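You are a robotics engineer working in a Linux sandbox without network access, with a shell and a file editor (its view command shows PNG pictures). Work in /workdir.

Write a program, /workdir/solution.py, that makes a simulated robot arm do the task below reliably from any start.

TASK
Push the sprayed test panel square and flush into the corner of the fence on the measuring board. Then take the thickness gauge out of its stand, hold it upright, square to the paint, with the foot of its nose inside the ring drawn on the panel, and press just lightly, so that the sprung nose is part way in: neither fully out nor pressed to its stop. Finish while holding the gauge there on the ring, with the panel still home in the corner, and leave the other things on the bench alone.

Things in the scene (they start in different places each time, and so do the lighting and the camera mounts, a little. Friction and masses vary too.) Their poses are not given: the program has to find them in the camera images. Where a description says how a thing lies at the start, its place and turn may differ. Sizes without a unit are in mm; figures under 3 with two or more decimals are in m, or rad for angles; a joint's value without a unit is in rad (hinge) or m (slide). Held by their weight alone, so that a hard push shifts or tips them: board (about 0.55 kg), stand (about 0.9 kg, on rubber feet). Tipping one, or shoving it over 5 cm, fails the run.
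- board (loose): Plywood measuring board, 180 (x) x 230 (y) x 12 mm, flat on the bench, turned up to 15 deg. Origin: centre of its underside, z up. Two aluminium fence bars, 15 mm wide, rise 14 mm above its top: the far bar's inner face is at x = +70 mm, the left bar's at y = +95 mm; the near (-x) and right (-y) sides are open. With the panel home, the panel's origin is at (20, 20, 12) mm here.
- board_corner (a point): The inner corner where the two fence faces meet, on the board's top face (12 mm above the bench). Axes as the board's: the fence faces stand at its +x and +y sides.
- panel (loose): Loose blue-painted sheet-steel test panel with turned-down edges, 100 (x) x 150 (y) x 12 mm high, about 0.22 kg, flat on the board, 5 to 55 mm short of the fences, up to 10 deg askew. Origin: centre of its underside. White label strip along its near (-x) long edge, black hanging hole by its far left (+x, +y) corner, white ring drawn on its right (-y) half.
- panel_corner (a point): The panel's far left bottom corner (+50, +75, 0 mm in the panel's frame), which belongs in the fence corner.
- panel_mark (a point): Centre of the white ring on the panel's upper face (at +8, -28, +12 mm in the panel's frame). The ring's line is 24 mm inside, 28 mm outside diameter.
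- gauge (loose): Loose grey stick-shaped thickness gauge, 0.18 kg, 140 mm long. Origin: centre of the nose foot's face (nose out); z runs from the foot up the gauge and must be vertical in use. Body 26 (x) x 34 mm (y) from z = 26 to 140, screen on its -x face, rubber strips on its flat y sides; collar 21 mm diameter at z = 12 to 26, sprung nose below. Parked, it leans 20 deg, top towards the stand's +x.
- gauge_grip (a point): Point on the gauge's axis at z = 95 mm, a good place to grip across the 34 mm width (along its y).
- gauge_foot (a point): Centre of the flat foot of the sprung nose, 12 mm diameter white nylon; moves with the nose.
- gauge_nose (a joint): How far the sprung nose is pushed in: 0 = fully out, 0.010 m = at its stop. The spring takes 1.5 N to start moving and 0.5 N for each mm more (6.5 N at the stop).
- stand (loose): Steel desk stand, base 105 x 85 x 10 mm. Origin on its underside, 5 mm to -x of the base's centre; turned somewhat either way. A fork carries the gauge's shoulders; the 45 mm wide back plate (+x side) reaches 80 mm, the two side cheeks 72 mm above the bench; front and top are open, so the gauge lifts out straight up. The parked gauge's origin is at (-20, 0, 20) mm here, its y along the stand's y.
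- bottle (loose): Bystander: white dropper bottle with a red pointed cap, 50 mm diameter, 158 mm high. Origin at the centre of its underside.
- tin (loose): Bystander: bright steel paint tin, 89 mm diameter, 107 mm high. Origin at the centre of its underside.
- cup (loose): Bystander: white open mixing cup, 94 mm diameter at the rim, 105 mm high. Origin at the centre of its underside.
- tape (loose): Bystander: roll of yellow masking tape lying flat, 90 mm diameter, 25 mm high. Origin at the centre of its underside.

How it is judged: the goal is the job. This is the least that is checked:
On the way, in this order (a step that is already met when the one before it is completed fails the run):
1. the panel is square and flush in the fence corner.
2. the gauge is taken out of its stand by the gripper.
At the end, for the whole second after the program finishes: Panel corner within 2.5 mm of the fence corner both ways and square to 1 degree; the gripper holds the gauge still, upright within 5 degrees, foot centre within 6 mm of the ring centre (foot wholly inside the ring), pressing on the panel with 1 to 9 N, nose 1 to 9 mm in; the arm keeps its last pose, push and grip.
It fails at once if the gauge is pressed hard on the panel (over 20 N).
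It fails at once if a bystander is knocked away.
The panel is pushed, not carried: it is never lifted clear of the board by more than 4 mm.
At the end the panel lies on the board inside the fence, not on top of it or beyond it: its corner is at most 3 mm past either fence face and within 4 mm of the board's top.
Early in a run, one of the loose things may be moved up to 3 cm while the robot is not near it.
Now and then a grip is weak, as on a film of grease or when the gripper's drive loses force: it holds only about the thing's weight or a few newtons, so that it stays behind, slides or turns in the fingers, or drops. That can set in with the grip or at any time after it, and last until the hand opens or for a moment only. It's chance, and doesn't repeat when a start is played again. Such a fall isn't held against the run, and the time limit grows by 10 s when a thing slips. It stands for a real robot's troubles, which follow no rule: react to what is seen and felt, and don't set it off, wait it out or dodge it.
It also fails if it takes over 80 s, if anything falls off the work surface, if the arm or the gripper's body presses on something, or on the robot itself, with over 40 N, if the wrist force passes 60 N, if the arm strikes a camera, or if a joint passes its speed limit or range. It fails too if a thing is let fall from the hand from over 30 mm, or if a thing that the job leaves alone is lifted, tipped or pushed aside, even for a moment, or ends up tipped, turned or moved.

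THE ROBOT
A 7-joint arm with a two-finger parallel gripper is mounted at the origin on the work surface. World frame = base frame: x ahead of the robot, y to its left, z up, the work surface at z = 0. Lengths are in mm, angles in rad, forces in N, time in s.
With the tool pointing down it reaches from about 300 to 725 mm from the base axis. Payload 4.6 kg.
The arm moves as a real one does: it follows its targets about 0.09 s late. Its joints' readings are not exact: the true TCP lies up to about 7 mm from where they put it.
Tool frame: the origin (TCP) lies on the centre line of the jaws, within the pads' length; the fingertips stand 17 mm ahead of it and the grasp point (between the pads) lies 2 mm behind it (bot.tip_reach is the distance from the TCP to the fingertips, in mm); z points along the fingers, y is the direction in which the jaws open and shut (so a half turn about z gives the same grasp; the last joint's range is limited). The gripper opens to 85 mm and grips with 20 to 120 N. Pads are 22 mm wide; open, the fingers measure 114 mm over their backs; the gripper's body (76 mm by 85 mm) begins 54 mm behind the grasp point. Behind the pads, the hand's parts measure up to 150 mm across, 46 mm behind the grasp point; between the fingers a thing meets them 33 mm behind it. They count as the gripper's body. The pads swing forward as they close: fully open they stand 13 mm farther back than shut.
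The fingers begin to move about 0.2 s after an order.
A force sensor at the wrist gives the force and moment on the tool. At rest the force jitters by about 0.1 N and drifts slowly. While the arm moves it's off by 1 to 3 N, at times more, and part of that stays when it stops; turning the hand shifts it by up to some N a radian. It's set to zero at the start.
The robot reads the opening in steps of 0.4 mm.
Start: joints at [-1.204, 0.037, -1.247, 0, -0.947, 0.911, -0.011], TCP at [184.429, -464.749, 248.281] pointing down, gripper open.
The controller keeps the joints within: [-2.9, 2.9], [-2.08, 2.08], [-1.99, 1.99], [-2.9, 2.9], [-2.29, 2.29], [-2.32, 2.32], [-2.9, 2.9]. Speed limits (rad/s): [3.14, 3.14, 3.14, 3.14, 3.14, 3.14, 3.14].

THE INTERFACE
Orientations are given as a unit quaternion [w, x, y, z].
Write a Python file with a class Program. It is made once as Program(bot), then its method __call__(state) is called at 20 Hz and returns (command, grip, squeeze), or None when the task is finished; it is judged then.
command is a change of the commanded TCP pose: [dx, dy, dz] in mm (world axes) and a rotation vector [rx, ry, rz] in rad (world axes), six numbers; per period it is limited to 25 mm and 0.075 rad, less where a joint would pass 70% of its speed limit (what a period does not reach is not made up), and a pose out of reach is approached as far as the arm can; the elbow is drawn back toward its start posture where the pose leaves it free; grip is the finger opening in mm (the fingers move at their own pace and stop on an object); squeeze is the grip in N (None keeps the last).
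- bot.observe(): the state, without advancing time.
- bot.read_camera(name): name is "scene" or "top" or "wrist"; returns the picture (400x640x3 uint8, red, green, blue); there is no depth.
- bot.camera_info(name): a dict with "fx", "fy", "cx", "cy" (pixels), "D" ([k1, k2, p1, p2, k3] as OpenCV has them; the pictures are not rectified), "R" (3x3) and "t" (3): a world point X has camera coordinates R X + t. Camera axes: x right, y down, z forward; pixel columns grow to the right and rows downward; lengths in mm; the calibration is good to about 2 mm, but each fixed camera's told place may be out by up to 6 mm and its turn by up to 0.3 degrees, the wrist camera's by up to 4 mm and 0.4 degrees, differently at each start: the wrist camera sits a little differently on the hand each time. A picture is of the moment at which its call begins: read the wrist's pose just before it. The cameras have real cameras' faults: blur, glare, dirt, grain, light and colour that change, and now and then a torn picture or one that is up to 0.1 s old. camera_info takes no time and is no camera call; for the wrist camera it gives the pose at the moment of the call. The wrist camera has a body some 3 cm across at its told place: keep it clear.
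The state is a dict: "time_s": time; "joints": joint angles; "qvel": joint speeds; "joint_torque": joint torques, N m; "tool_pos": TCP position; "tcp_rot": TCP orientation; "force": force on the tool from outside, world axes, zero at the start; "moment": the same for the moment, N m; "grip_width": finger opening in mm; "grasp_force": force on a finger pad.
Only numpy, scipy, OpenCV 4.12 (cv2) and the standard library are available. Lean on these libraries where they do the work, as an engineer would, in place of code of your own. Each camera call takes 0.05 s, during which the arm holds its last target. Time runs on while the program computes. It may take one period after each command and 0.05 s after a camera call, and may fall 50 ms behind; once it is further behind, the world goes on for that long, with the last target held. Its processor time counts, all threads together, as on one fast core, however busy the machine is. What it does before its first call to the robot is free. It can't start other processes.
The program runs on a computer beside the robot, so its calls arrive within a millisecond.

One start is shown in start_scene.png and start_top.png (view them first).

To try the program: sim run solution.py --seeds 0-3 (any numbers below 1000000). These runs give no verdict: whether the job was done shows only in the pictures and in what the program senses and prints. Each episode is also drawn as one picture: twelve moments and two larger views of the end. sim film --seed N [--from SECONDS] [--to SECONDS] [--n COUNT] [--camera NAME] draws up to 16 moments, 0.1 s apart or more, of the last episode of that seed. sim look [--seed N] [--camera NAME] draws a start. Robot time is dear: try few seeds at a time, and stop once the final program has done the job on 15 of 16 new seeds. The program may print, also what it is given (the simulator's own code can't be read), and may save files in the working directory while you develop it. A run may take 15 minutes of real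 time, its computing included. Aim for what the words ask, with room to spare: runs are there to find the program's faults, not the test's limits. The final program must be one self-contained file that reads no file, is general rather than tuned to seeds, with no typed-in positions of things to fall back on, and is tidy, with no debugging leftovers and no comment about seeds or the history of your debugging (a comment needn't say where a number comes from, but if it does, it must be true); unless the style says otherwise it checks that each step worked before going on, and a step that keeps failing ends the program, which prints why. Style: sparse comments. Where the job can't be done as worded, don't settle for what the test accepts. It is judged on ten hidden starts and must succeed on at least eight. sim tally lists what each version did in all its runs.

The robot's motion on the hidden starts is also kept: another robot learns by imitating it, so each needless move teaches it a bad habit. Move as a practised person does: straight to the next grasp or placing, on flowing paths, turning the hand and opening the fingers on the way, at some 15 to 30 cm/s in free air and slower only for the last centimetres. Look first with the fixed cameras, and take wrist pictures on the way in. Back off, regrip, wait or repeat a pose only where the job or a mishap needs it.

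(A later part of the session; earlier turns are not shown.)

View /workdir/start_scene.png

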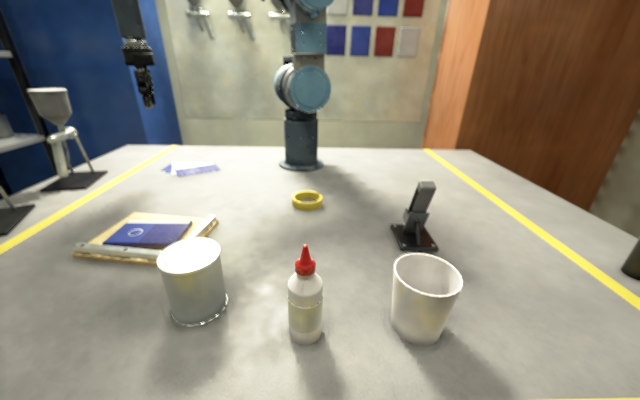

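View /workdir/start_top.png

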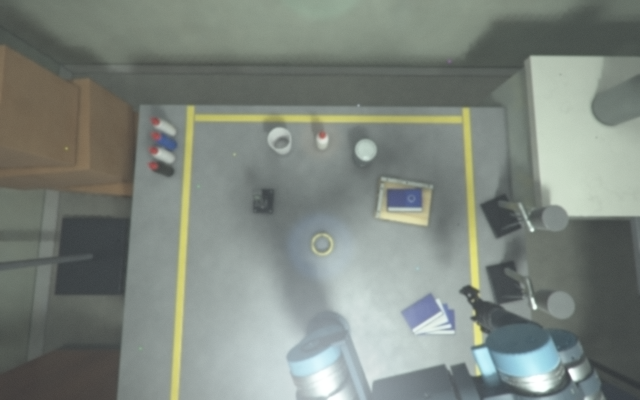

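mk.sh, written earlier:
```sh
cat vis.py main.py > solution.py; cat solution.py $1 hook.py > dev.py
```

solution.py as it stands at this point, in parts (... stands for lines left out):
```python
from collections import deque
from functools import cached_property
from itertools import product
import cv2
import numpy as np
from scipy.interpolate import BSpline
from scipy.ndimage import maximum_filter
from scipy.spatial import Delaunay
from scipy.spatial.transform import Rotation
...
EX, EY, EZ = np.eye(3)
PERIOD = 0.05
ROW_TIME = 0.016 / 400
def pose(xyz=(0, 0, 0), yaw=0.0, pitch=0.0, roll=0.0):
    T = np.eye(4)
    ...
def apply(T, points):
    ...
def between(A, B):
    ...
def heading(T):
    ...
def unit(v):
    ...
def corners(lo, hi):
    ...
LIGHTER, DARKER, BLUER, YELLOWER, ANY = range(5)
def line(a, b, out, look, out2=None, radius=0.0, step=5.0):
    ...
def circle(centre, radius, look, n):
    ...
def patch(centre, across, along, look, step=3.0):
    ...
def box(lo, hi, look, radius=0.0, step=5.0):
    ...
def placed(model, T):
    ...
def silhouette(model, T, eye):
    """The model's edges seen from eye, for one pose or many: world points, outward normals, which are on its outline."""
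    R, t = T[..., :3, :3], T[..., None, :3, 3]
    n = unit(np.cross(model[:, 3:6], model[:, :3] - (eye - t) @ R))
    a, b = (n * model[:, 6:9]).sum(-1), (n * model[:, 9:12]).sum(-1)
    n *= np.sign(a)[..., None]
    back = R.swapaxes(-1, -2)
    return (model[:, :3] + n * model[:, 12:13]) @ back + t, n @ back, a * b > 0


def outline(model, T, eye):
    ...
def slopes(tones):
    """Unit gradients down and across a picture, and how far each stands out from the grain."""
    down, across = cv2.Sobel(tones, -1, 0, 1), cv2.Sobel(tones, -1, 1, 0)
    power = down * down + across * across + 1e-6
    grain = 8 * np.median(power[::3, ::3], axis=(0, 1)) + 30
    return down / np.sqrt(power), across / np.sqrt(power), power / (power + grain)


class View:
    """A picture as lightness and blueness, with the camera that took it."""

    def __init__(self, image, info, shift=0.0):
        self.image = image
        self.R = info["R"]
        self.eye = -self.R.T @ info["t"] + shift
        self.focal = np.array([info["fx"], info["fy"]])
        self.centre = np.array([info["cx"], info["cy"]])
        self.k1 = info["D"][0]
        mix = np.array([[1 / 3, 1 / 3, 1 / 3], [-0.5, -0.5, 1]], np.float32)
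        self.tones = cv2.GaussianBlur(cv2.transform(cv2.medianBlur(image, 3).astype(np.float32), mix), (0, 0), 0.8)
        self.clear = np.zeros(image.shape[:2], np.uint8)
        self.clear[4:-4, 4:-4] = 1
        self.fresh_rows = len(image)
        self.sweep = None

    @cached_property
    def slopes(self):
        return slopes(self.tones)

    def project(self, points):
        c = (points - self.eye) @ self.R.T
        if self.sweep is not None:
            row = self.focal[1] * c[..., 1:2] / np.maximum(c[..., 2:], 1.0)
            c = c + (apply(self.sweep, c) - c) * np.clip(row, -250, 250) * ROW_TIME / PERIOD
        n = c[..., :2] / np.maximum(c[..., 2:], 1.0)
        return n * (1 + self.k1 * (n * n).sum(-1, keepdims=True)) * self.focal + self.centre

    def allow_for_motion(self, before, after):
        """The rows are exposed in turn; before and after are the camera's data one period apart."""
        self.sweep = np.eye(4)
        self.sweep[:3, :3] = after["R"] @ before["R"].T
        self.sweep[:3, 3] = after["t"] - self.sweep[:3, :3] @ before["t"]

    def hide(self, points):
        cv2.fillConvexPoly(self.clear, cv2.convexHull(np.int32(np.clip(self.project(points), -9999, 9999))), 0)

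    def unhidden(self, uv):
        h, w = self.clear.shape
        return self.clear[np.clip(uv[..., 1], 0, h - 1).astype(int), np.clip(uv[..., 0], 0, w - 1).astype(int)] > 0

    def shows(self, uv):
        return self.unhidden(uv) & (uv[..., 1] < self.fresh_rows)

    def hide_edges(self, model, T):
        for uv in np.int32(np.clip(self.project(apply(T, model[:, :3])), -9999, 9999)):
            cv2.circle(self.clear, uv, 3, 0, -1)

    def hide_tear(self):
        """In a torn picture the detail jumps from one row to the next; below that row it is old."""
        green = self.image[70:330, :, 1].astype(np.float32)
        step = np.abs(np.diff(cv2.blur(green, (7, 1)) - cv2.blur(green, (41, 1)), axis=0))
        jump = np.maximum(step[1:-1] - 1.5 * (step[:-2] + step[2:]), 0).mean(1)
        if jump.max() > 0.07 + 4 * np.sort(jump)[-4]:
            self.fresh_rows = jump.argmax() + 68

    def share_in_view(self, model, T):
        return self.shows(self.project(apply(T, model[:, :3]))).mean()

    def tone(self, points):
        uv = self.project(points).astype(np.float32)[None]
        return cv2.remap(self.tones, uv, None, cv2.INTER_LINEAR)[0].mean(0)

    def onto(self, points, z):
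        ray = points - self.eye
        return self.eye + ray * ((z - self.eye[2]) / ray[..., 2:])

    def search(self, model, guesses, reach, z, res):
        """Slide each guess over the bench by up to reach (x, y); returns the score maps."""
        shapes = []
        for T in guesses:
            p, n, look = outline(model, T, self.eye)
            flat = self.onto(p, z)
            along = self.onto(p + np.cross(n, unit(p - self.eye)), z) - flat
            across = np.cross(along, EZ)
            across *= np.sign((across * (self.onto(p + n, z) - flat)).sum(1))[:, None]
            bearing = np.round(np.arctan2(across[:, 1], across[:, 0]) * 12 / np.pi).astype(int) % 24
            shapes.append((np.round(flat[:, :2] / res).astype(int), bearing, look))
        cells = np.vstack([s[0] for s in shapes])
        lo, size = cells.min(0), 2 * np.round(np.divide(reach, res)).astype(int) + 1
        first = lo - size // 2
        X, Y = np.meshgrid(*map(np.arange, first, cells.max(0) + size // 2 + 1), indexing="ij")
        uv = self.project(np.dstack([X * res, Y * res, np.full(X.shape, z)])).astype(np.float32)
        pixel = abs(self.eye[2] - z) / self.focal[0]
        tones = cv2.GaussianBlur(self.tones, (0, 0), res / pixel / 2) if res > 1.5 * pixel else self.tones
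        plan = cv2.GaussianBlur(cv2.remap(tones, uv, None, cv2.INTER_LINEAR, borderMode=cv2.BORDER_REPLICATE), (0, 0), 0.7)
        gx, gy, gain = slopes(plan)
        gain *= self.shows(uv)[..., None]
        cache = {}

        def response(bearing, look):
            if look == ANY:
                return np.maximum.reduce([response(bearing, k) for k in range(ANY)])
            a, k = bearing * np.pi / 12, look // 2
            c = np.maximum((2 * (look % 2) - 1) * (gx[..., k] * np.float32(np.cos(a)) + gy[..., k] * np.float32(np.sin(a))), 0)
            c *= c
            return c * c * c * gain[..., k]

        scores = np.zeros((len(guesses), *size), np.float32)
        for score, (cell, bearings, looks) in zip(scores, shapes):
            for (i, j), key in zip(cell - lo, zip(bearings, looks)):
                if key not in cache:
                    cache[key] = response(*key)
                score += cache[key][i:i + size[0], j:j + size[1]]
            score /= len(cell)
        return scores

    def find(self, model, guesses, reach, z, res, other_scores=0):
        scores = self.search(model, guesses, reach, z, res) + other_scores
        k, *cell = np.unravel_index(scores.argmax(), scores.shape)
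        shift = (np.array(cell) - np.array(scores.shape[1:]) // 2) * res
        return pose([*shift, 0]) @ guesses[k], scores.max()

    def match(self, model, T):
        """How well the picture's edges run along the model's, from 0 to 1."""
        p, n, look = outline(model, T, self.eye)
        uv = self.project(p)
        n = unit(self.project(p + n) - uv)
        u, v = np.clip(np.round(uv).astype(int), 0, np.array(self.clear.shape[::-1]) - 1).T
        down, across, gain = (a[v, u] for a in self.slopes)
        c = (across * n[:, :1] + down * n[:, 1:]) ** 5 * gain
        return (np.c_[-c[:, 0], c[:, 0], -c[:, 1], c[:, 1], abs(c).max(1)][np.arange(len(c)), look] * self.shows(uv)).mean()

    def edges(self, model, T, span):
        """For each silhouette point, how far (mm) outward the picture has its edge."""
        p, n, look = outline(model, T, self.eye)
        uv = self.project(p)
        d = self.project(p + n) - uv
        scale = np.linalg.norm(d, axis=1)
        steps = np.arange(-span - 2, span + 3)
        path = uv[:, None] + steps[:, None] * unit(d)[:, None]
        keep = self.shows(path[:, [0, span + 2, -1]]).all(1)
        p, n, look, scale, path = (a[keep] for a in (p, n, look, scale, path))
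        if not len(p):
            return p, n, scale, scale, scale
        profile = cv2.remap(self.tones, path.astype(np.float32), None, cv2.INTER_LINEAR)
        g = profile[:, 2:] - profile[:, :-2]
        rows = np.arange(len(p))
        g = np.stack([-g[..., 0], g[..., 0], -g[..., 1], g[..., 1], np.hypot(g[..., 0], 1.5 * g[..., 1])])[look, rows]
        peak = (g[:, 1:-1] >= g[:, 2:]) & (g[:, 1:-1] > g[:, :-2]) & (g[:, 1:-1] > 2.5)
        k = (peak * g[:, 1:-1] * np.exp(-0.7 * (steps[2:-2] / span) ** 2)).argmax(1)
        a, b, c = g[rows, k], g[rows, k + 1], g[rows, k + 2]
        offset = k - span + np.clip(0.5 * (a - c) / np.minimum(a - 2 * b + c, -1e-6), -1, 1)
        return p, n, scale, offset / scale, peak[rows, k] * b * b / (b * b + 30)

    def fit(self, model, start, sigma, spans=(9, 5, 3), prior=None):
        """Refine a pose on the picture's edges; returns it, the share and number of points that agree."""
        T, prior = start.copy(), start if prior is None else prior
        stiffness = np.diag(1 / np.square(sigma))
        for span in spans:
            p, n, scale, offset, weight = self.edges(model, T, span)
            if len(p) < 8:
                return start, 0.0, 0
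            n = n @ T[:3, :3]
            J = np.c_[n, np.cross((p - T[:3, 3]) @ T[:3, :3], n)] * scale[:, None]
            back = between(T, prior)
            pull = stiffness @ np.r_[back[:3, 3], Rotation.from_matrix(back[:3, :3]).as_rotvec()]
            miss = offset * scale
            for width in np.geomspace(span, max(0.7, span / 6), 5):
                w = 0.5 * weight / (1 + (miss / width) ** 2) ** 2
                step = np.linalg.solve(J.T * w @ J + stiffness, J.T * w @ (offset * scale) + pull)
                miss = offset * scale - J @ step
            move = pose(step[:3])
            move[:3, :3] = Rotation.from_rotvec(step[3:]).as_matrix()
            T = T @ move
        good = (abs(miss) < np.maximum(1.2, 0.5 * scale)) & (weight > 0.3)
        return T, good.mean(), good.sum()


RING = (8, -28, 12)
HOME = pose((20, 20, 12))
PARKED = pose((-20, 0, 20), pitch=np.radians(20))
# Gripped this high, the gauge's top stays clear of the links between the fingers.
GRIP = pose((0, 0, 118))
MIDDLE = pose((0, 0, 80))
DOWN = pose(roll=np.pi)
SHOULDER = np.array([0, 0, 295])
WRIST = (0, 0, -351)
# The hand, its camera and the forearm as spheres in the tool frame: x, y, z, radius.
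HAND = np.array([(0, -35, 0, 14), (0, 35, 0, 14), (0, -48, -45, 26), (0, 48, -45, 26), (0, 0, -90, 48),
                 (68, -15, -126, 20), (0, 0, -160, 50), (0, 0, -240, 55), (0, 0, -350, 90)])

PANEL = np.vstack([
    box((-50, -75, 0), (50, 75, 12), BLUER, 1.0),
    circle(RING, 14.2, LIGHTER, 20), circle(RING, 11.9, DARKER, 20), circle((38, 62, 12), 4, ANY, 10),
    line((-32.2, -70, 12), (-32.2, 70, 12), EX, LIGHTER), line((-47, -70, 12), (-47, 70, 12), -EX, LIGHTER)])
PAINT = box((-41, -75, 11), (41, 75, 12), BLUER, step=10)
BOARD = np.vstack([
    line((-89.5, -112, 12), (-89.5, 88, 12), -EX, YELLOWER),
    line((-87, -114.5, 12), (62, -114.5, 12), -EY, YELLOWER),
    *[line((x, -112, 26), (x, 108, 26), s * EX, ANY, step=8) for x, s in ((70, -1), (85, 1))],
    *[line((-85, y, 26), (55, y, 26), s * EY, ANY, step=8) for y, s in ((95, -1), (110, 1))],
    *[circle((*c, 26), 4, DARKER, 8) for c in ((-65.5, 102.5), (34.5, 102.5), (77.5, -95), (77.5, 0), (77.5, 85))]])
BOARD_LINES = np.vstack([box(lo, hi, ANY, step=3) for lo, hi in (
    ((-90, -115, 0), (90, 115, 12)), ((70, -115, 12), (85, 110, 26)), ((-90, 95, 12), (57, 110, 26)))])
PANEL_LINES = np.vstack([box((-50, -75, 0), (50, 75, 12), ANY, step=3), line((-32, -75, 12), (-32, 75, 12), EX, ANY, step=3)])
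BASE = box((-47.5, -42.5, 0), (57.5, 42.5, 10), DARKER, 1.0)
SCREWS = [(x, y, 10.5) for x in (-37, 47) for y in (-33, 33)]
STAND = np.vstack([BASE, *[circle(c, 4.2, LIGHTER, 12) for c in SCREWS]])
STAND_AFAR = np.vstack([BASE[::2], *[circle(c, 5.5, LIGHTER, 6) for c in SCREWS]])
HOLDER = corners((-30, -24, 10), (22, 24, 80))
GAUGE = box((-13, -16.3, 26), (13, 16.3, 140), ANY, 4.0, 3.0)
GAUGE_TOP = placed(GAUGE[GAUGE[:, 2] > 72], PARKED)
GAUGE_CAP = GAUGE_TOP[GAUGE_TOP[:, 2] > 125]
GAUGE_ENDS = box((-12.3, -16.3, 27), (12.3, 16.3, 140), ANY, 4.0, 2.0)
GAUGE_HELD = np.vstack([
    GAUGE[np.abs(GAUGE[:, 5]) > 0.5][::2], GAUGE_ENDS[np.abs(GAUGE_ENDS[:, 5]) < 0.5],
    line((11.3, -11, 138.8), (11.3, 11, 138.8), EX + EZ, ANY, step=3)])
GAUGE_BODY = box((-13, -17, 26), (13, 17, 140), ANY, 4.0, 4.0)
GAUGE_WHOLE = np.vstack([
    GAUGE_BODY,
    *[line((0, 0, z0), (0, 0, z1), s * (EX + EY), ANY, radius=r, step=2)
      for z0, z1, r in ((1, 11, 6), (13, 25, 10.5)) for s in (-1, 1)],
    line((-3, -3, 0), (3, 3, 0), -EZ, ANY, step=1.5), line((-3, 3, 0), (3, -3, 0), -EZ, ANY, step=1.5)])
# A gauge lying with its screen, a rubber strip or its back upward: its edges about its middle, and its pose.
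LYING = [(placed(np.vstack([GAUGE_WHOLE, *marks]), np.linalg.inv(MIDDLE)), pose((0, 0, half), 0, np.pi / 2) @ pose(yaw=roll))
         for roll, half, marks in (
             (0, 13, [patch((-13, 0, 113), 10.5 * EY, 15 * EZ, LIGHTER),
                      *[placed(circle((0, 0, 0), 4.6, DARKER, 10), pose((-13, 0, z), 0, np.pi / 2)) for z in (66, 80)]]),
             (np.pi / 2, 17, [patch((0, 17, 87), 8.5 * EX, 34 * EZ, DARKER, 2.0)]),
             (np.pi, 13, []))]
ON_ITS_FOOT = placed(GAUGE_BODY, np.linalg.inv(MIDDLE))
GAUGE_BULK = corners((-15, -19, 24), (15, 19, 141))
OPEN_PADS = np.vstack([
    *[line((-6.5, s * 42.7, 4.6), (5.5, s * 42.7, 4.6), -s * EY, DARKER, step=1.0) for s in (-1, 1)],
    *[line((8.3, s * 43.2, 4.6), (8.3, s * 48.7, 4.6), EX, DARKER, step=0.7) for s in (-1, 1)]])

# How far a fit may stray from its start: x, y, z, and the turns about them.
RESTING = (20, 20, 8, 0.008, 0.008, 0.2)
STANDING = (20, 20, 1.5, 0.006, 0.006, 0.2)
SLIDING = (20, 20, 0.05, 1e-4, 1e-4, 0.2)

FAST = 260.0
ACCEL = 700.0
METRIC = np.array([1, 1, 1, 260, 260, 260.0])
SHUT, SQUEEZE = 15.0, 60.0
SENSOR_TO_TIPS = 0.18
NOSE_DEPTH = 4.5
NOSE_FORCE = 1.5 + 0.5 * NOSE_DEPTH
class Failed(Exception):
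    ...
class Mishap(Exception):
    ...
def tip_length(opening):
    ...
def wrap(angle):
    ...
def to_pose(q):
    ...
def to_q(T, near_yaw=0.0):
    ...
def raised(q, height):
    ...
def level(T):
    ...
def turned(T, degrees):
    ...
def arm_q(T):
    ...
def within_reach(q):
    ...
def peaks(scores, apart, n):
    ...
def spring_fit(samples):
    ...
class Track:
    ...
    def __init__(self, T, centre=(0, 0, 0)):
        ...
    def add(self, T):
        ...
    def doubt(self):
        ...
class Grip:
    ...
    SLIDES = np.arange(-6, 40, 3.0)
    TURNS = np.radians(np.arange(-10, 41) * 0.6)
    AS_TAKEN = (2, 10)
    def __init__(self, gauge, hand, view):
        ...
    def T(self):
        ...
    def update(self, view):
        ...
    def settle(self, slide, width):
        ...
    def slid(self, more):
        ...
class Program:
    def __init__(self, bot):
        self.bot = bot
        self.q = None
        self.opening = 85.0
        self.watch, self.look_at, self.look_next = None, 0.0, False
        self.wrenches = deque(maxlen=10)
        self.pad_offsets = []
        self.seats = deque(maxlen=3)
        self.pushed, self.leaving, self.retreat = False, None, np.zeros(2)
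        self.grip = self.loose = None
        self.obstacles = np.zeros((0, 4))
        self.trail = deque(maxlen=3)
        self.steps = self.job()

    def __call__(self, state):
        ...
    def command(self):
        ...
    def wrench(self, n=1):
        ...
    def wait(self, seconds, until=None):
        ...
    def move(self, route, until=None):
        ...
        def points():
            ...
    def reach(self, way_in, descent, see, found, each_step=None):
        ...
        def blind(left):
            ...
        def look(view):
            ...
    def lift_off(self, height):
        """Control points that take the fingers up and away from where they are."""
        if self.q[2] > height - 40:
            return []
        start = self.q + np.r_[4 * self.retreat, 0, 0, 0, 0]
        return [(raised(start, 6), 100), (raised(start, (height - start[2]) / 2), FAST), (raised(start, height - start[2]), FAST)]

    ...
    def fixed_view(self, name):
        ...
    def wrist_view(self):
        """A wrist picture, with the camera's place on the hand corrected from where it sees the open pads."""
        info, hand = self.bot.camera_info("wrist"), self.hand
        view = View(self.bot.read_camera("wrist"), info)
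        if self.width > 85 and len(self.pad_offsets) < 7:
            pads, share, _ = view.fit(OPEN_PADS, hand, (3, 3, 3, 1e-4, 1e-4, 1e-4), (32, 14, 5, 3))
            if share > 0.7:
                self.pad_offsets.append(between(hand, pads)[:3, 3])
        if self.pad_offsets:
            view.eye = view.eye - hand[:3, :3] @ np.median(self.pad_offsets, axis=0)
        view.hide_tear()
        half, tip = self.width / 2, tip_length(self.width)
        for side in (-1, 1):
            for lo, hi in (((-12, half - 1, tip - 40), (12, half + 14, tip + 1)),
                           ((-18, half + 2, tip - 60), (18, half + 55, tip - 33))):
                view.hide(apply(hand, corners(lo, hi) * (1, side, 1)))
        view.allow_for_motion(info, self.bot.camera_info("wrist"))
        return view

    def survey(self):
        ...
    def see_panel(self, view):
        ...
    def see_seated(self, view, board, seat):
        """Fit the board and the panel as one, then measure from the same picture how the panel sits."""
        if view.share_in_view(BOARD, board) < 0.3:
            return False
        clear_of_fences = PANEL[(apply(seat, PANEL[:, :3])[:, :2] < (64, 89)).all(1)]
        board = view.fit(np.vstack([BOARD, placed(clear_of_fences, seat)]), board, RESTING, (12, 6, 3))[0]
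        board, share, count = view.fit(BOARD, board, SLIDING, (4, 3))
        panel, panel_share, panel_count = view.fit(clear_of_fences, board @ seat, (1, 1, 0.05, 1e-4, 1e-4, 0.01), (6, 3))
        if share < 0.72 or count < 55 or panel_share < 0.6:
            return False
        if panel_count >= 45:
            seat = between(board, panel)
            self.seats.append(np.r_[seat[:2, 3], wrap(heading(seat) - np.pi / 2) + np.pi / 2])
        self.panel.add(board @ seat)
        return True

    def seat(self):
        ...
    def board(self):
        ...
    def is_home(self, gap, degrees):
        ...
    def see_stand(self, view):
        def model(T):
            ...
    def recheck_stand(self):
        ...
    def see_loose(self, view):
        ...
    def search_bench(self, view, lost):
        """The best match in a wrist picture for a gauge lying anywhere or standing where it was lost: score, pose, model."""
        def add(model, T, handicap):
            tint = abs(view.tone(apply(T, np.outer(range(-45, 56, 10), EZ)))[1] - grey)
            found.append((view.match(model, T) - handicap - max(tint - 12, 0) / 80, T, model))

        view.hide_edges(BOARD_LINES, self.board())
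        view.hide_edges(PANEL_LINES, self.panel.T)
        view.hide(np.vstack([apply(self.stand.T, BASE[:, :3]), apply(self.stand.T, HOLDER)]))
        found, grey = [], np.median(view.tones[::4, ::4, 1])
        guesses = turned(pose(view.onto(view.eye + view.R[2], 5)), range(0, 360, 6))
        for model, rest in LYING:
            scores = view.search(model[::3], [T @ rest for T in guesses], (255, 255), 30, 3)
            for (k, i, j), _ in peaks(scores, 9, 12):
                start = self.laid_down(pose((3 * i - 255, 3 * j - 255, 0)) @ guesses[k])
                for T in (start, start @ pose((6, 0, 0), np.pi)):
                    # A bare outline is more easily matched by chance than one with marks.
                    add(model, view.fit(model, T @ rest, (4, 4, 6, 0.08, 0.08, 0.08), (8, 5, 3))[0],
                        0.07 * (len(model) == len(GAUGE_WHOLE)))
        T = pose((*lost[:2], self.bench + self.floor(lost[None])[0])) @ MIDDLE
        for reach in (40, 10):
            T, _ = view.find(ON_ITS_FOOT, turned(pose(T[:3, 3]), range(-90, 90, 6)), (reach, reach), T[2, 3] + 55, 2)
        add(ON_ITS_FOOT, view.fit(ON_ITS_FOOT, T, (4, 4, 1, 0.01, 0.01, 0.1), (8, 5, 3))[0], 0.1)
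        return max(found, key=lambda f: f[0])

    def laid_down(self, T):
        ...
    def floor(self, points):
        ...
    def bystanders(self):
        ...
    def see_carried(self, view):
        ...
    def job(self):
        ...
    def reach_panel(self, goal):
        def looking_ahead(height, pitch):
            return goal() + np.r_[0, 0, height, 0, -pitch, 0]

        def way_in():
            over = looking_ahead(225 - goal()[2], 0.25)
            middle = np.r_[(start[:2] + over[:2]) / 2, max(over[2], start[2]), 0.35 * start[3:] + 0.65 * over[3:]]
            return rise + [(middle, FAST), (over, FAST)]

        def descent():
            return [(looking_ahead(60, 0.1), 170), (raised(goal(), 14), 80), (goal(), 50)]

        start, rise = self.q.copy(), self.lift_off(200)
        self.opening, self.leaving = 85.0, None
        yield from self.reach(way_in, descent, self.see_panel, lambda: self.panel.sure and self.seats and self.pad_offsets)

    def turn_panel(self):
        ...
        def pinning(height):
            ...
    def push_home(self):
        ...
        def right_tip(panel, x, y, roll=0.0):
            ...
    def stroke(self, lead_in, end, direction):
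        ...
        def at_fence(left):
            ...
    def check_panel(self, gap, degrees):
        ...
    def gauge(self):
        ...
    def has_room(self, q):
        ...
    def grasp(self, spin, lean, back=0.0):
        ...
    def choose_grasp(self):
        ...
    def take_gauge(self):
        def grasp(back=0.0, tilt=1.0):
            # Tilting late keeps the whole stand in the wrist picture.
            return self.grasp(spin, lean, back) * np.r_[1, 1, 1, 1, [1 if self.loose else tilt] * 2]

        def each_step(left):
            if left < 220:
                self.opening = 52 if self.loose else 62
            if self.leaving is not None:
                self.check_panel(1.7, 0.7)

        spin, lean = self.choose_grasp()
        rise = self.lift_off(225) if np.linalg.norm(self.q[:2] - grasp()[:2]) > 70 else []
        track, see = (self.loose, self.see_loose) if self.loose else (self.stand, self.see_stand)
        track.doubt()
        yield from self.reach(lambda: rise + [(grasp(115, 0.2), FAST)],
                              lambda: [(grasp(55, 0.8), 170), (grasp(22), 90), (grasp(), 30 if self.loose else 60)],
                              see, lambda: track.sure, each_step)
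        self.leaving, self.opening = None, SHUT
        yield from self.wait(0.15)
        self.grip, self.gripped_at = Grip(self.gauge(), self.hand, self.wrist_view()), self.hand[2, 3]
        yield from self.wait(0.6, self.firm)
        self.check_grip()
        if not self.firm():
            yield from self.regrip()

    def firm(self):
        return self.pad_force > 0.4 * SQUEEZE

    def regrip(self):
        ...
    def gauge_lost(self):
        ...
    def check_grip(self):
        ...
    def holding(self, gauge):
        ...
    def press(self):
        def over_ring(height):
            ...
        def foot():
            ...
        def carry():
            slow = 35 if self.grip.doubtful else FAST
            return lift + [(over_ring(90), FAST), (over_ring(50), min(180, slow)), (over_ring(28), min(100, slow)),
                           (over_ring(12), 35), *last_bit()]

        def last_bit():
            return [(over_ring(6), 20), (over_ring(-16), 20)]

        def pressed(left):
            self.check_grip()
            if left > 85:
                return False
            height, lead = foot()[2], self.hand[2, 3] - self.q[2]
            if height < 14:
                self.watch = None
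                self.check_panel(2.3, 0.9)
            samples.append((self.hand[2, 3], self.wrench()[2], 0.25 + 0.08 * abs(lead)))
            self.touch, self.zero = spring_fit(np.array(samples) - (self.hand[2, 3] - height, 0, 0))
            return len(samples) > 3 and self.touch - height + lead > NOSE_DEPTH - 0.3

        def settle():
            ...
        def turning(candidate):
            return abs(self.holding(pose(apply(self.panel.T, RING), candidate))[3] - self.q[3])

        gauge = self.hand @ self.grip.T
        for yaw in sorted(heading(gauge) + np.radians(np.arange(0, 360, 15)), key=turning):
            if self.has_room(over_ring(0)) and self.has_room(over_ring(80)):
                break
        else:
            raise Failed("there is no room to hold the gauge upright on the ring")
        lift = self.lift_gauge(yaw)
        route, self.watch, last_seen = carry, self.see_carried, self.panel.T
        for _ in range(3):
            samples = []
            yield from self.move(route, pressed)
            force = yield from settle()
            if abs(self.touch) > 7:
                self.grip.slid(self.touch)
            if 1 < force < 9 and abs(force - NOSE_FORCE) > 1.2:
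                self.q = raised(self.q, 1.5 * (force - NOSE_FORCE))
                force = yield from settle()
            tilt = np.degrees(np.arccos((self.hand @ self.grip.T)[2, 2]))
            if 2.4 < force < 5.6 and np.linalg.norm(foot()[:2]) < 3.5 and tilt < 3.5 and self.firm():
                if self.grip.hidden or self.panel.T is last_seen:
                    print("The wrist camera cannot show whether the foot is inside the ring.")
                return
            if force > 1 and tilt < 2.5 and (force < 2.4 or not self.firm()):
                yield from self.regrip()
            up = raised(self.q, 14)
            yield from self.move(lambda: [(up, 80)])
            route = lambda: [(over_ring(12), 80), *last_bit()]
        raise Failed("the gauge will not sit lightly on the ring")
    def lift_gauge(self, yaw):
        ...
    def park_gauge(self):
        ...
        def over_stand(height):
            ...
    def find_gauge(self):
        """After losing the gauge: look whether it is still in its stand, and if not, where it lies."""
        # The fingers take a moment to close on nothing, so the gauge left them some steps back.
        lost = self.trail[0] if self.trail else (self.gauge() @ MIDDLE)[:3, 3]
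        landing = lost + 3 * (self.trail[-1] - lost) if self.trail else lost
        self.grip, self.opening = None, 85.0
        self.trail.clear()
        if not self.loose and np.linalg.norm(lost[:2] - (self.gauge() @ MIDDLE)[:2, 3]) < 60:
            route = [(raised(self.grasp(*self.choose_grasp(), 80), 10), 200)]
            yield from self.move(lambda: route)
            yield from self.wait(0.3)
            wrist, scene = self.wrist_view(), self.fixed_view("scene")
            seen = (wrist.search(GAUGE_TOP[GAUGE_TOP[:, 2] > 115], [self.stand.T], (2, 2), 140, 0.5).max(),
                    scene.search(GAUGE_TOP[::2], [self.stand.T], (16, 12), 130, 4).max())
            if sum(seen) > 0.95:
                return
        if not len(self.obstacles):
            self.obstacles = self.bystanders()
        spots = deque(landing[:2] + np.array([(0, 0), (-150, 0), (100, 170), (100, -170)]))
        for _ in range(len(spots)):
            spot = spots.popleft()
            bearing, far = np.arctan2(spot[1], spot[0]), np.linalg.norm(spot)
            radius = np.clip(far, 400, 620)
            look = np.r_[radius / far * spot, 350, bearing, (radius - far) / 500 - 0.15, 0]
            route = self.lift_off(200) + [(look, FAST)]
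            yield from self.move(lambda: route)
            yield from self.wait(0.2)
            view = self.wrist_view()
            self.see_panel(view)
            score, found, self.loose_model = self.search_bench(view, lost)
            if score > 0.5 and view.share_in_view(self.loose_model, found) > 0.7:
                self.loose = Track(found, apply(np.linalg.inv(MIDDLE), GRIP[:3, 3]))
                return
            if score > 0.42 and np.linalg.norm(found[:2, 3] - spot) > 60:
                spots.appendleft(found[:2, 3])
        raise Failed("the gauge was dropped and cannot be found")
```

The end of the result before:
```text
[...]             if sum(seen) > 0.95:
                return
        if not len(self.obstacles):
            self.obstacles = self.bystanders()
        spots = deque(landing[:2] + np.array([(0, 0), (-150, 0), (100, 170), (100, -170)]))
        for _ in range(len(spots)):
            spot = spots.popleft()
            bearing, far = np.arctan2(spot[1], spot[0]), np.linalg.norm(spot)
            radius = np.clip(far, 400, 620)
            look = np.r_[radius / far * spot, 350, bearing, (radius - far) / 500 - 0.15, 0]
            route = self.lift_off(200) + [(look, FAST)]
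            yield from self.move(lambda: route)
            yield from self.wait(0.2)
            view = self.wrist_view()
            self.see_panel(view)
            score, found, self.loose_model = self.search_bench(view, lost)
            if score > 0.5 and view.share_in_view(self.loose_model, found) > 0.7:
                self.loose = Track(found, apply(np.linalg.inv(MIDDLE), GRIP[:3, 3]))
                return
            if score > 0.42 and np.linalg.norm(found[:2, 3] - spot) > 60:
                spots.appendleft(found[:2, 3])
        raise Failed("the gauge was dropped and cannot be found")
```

```bash
cd /workdir && python - <<'EOF'
s=open('main.py').read()
def rep(a,b,n=1):
    global s
    assert s.count(a)==n,(a,s.count(a))
    s=s.replace(a,b)
rep('''PANEL_LINES = np.vstack([box((-50, -75, 0), (50, 75, 12), ANY, step=3), line((-32, -75, 12), (-32, 75, 12), EX, ANY, step=3)])
''','''PANEL_LINES = np.vstack([box((-50, -75, 0), (far, 75, 12), ANY, step=3) for far in (-32, 50)])
''')
i,j=s.index("# A gauge lying with"),s.index("ON_ITS_FOOT =")
s=s[:i]+'''SCREEN = [patch((-13, 0, 113), 10.5 * EY, 15 * EZ, LIGHTER),
          *[placed(circle((0, 0, 0), 4.6, DARKER, 10), pose((-13, 0, z), 0, np.pi / 2)) for z in (66, 80)]]
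STRIP = [patch((0, 17, 87), 8.5 * EX, 34 * EZ, DARKER, 2.0)]
# A gauge lying with its screen, a rubber strip or its back upward: its edges about its middle, and its pose.
LYING = [(placed(np.vstack([GAUGE_WHOLE, *marks]), np.linalg.inv(MIDDLE)),
          pose((0, 0, half), 0, np.pi / 2) @ pose(yaw=roll))
         for marks, half, roll in ((SCREEN, 13, 0), (STRIP, 17, np.pi / 2), ([], 13, np.pi))]
'''+s[j:]
rep('''        return [(raised(start, 6), 100), (raised(start, (height - start[2]) / 2), FAST), (raised(start, height - start[2]), FAST)]
''','''        rise = height - start[2]
        return [(raised(start, 6), 100), (raised(start, rise / 2), FAST), (raised(start, rise), FAST)]
''')
rep('''        panel, panel_share, panel_count = view.fit(clear_of_fences, board @ seat, (1, 1, 0.05, 1e-4, 1e-4, 0.01), (6, 3))
''','''        panel, panel_share, panel_count = view.fit(clear_of_fences, board @ seat, SEATED, (6, 3))
''')
rep("SLIDING = (20, 20, 0.05, 1e-4, 1e-4, 0.2)\n","SLIDING = (20, 20, 0.05, 1e-4, 1e-4, 0.2)\nSEATED = (1, 1, 0.05, 1e-4, 1e-4, 0.01)\n")
rep('''"""The best match in a wrist picture for a gauge lying anywhere or standing where it was lost: score, pose, model."""''','''"""The best score, pose and model for a gauge lying anywhere, or standing where it was lost."""''')
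rep("lambda: self.panel.sure and self.seats and self.pad_offsets)","lambda: self.panel.sure and self.seats)")
rep("if self.width > 85 and","if self.width > 84 and")
rep("        return self.pad_force > 0.4 * SQUEEZE\n","        return self.pad_force > 0.4 * SQUEEZE and self.width < 37\n")
rep('''        self.bot = bot
        self.q = None
        self.opening = 85.0
''','''        self.bot = bot
        self.q = self.sent = None
        self.opening = 85.0
''')
rep('''        self.seats = deque(maxlen=3)
''','''        self.top = self.panel = self.stand = self.bench = None
        self.seats = deque(maxlen=3)
''')
rep('''        self.grip = self.loose = None
''','''        self.grip = self.gripped_at = self.loose = self.loose_model = None
''')
rep('''        rise = self.lift_off(225) if np.linalg.norm(self.q[:2] - grasp()[:2]) > 70 else []
        track, see = (self.loose, self.see_loose) if self.loose else (self.stand, self.see_stand)
        track.doubt()
        yield from self.reach(lambda: rise + [(grasp(115, 0.2), FAST)],
                              lambda: [(grasp(55, 0.8), 170), (grasp(22), 90), (grasp(), 30 if self.loose else 60)],
                              see, lambda: track.sure, each_step)
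''','''        track, see = (self.loose, self.see_loose) if self.loose else (self.stand, self.see_stand)
        afar = np.linalg.norm(self.q[:2] - grasp()[:2]) > 70
        rise = self.lift_off(225) if afar else []
        if afar:
            track.doubt()
        above = [(70, 1), (55, 1)] if track.sure else [(115, 0.2), (55, 0.8)]
        yield from self.reach(lambda: rise + [(grasp(*above[0]), FAST)],
                              lambda: [(grasp(*above[1]), 170), (grasp(22), 90), (grasp(), 30 if self.loose else 60)],
                              see, lambda: track.sure, each_step)
''')
rep('''        def pressed(left):
            self.check_grip()
''','''        def back_down():
            return [(over_ring(12), 80), *last_bit()]

        def pressed(left):
            nonlocal touch, zero
            self.check_grip()
''')
s=s.replace("self.touch","touch").replace("self.zero","zero")
rep('''        for _ in range(3):
            samples = []
''','''        for route in (carry, back_down, back_down):
            samples, touch, zero = [], 0.0, 0.0
''')
rep("        route, self.watch, last_seen = carry, self.see_carried, self.panel.T\n","        self.watch, last_seen = self.see_carried, self.panel.T\n")
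rep("            route = lambda: [(over_ring(12), 80), *last_bit()]\n","")
rep("wrist.search(GAUGE_TOP[GAUGE_TOP[:, 2] > 115], [","wrist.search(GAUGE_CAP, [")
rep("GAUGE_TOP[GAUGE_TOP[:, 2] > 125]","GAUGE_TOP[GAUGE_TOP[:, 2] > 120]")
open('main.py','w').write(s)
s=open('vis.py').read()
rep('''    """The model's edges seen from eye, for one pose or many: world points, outward normals, which are on its outline."""''','''    """For one pose or many: the edges' world points, their outward normals, and which are on the outline."""''')
rep('''        plan = cv2.GaussianBlur(cv2.remap(tones, uv, None, cv2.INTER_LINEAR, borderMode=cv2.BORDER_REPLICATE), (0, 0), 0.7)
        gx, gy, gain = slopes(plan)
''','''        plan = cv2.remap(tones, uv, None, cv2.INTER_LINEAR, borderMode=cv2.BORDER_REPLICATE)
        gx, gy, gain = slopes(cv2.GaussianBlur(plan, (0, 0), 0.7))
''')
rep('''            c = np.maximum((2 * (look % 2) - 1) * (gx[..., k] * np.float32(np.cos(a)) + gy[..., k] * np.float32(np.sin(a))), 0)
''','''            outward = gx[..., k] * np.float32(np.cos(a)) + gy[..., k] * np.float32(np.sin(a))
            c = np.maximum((2 * (look % 2) - 1) * outward, 0)
''')
rep('''        return (np.c_[-c[:, 0], c[:, 0], -c[:, 1], c[:, 1], abs(c).max(1)][np.arange(len(c)), look] * self.shows(uv)).mean()
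''','''        by_look = np.c_[-c[:, 0], c[:, 0], -c[:, 1], c[:, 1], abs(c).max(1)]
        return (by_look[np.arange(len(c)), look] * self.shows(uv)).mean()
''')
s='''"""Push the test panel into the fence corner, then hold the thickness gauge lightly on its ring.

Lengths are in mm. A thing is modelled by points along its edges and found by fitting them to a picture.
"""
'''+s
open('vis.py','w').write(s)
EOF
sh mk.sh; awk 'length>120{print FILENAME": "FNR": "length}' solution.py; grep -n "print(" solution.py; python -c "import solution"; grep -c "#" solution.py; wc -l solution.py
cat > x_log.py <<'EOF'


_sf=spring_fit; _last=[0,0]
def spring_fit(a):
    _last[:]=_sf(a); return tuple(_last)
_Q=Program
class Program(_Q):
    def __call__(s,st):
        r=_Q.__call__(s,st)
        if r is None and s.grip:
            G=s.hand@s.grip.T
            print('END seat',np.median(s.seats,axis=0)*(1,1,57.3),'grip',np.array(s.grip.index),s.grip.doubtful,'lean %.0f'%np.degrees(np.arcsin(s.grip.T[0,2])),'touch',_last[0],'F %.2f'%(s.wrench(3)[2]-_last[1]),'foot',G[:3,3]-apply(s.panel.T,RING),'pads',len(s.pad_offsets))
        return r
EOF
sh mk.sh x_log.py; sim run dev.py --seeds 24-29,31,42
```

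```text
539:            print("Giving up:", why)
855:                print(f"At {self.time:.1f} s {why}.")
1088:                    print("The wrist camera cannot show whether the foot is inside the ring.")
17
1157 solution.py
seed 24: ran (16.77 s, 0.33 s of it while the program computed)
  peaks (forces smoothed over 0.04 s; joint_speed as a share of its limit): {'wrist_N': 4.08, 'joint_speed': 0.37}
  printed:
    /workdir/d/r_4855
    END seat [20.03 20.96  0.06] grip [ 2 15] True lean 5 touch 0.25 F 3.68 foot [ 0.59 -0.43 -4.  ] pads 7
seed 25: ran (17.1 s, 0.25 s of it while the program computed)
  peaks (forces smoothed over 0.04 s; joint_speed as a share of its limit): {'wrist_N': 3.5, 'joint_speed': 0.45}
  printed:
    /workdir/d/r_4768
    END seat [20.13 19.78  0.19] grip [ 2 10] False lean 0 touch 0.0 F 3.62 foot [ 0.25  0.07 -4.6 ] pads 7
seed 26: ran (15.85 s, 0.2 s of it while the program computed)
  peaks (forces smoothed over 0.04 s; joint_speed as a share of its limit): {'wrist_N': 4.73, 'joint_speed': 0.33}
  printed:
    /workdir/d/r_3566
    END seat [20.   20.52 -0.1 ] grip [ 2 10] False lean -0 touch -0.5 F 3.72 foot [ 0.52 -0.22 -5.17] pads 7
seed 27: ran (24.26 s, 0.31 s of it while the program computed)
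  peaks (forces smoothed over 0.04 s; joint_speed as a share of its limit): {'wrist_N': 14.76, 'joint_speed': 0.58}
  printed:
    /workdir/d/r_3471
    END seat [20.19 20.04 -0.13] grip [ 2 10] False lean 8 touch -1.5 F 3.27 foot [ 0.68 -0.43 -6.09] pads 7
seed 28: ran (17.93 s, 0.08 s of it while the program computed)
  peaks (forces smoothed over 0.04 s; joint_speed as a share of its limit): {'wrist_N': 3.69, 'joint_speed': 0.42}
  printed:
    /workdir/d/r_4867
    END seat [19.96 19.17  0.15] grip [ 2 10] False lean -0 touch 0.5 F 3.75 foot [ 0.4   0.44 -3.95] pads 7
seed 29: ran (15.99 s, 0.14 s of it while the program computed)
  peaks (forces smoothed over 0.04 s; joint_speed as a share of its limit): {'wrist_N': 6.85, 'joint_speed': 0.38}
  printed:
    /workdir/d/r_6658
    END seat [20.19 20.03  0.06] grip [ 2 10] True lean 16 touch -1.25 F 3.50 foot [ 0.72 -0.05 -5.32] pads 7
seed 31: ran (15.36 s, 0.26 s of it while the program computed)
  peaks (forces smoothed over 0.04 s; joint_speed as a share of its limit): {'wrist_N': 3.86, 'joint_speed': 0.36}
  printed:
    /workdir/d/r_1093
    END seat [19.87 20.19 -0.38] grip [ 2 10] False lean 0 touch 0.5 F 3.21 foot [ 0.32 -0.55 -3.49] pads 7
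seed 42: ran (25.61 s, 0.31 s of it while the program computed)
  peaks (forces smoothed over 0.04 s; joint_speed as a share of its limit): {'wrist_N': 13.39, 'joint_speed': 0.57}
  printed:
    /workdir/d/r_453
    END seat [20.07 20.08 -0.16] grip [ 2 10] False lean 4 touch -1.25 F 3.58 foot [ 1.09  0.07 -5.34] pads 7
seed 24 drawn, picture: /workdir/pics/film_80_24.png
seed 25 drawn, picture: /workdir/pics/film_80_25.png
seed 26 drawn, picture: /workdir/pics/film_80_26.png
seed 27 drawn, picture: /workdir/pics/film_80_27.png
seed 28 drawn, picture: /workdir/pics/film_80_28.png
seed 29 drawn, picture: /workdir/pics/film_80_29.png
seed 31 drawn, picture: /workdir/pics/film_80_31.png
seed 42 drawn, picture: /workdir/pics/film_80_42.png
8 run
```

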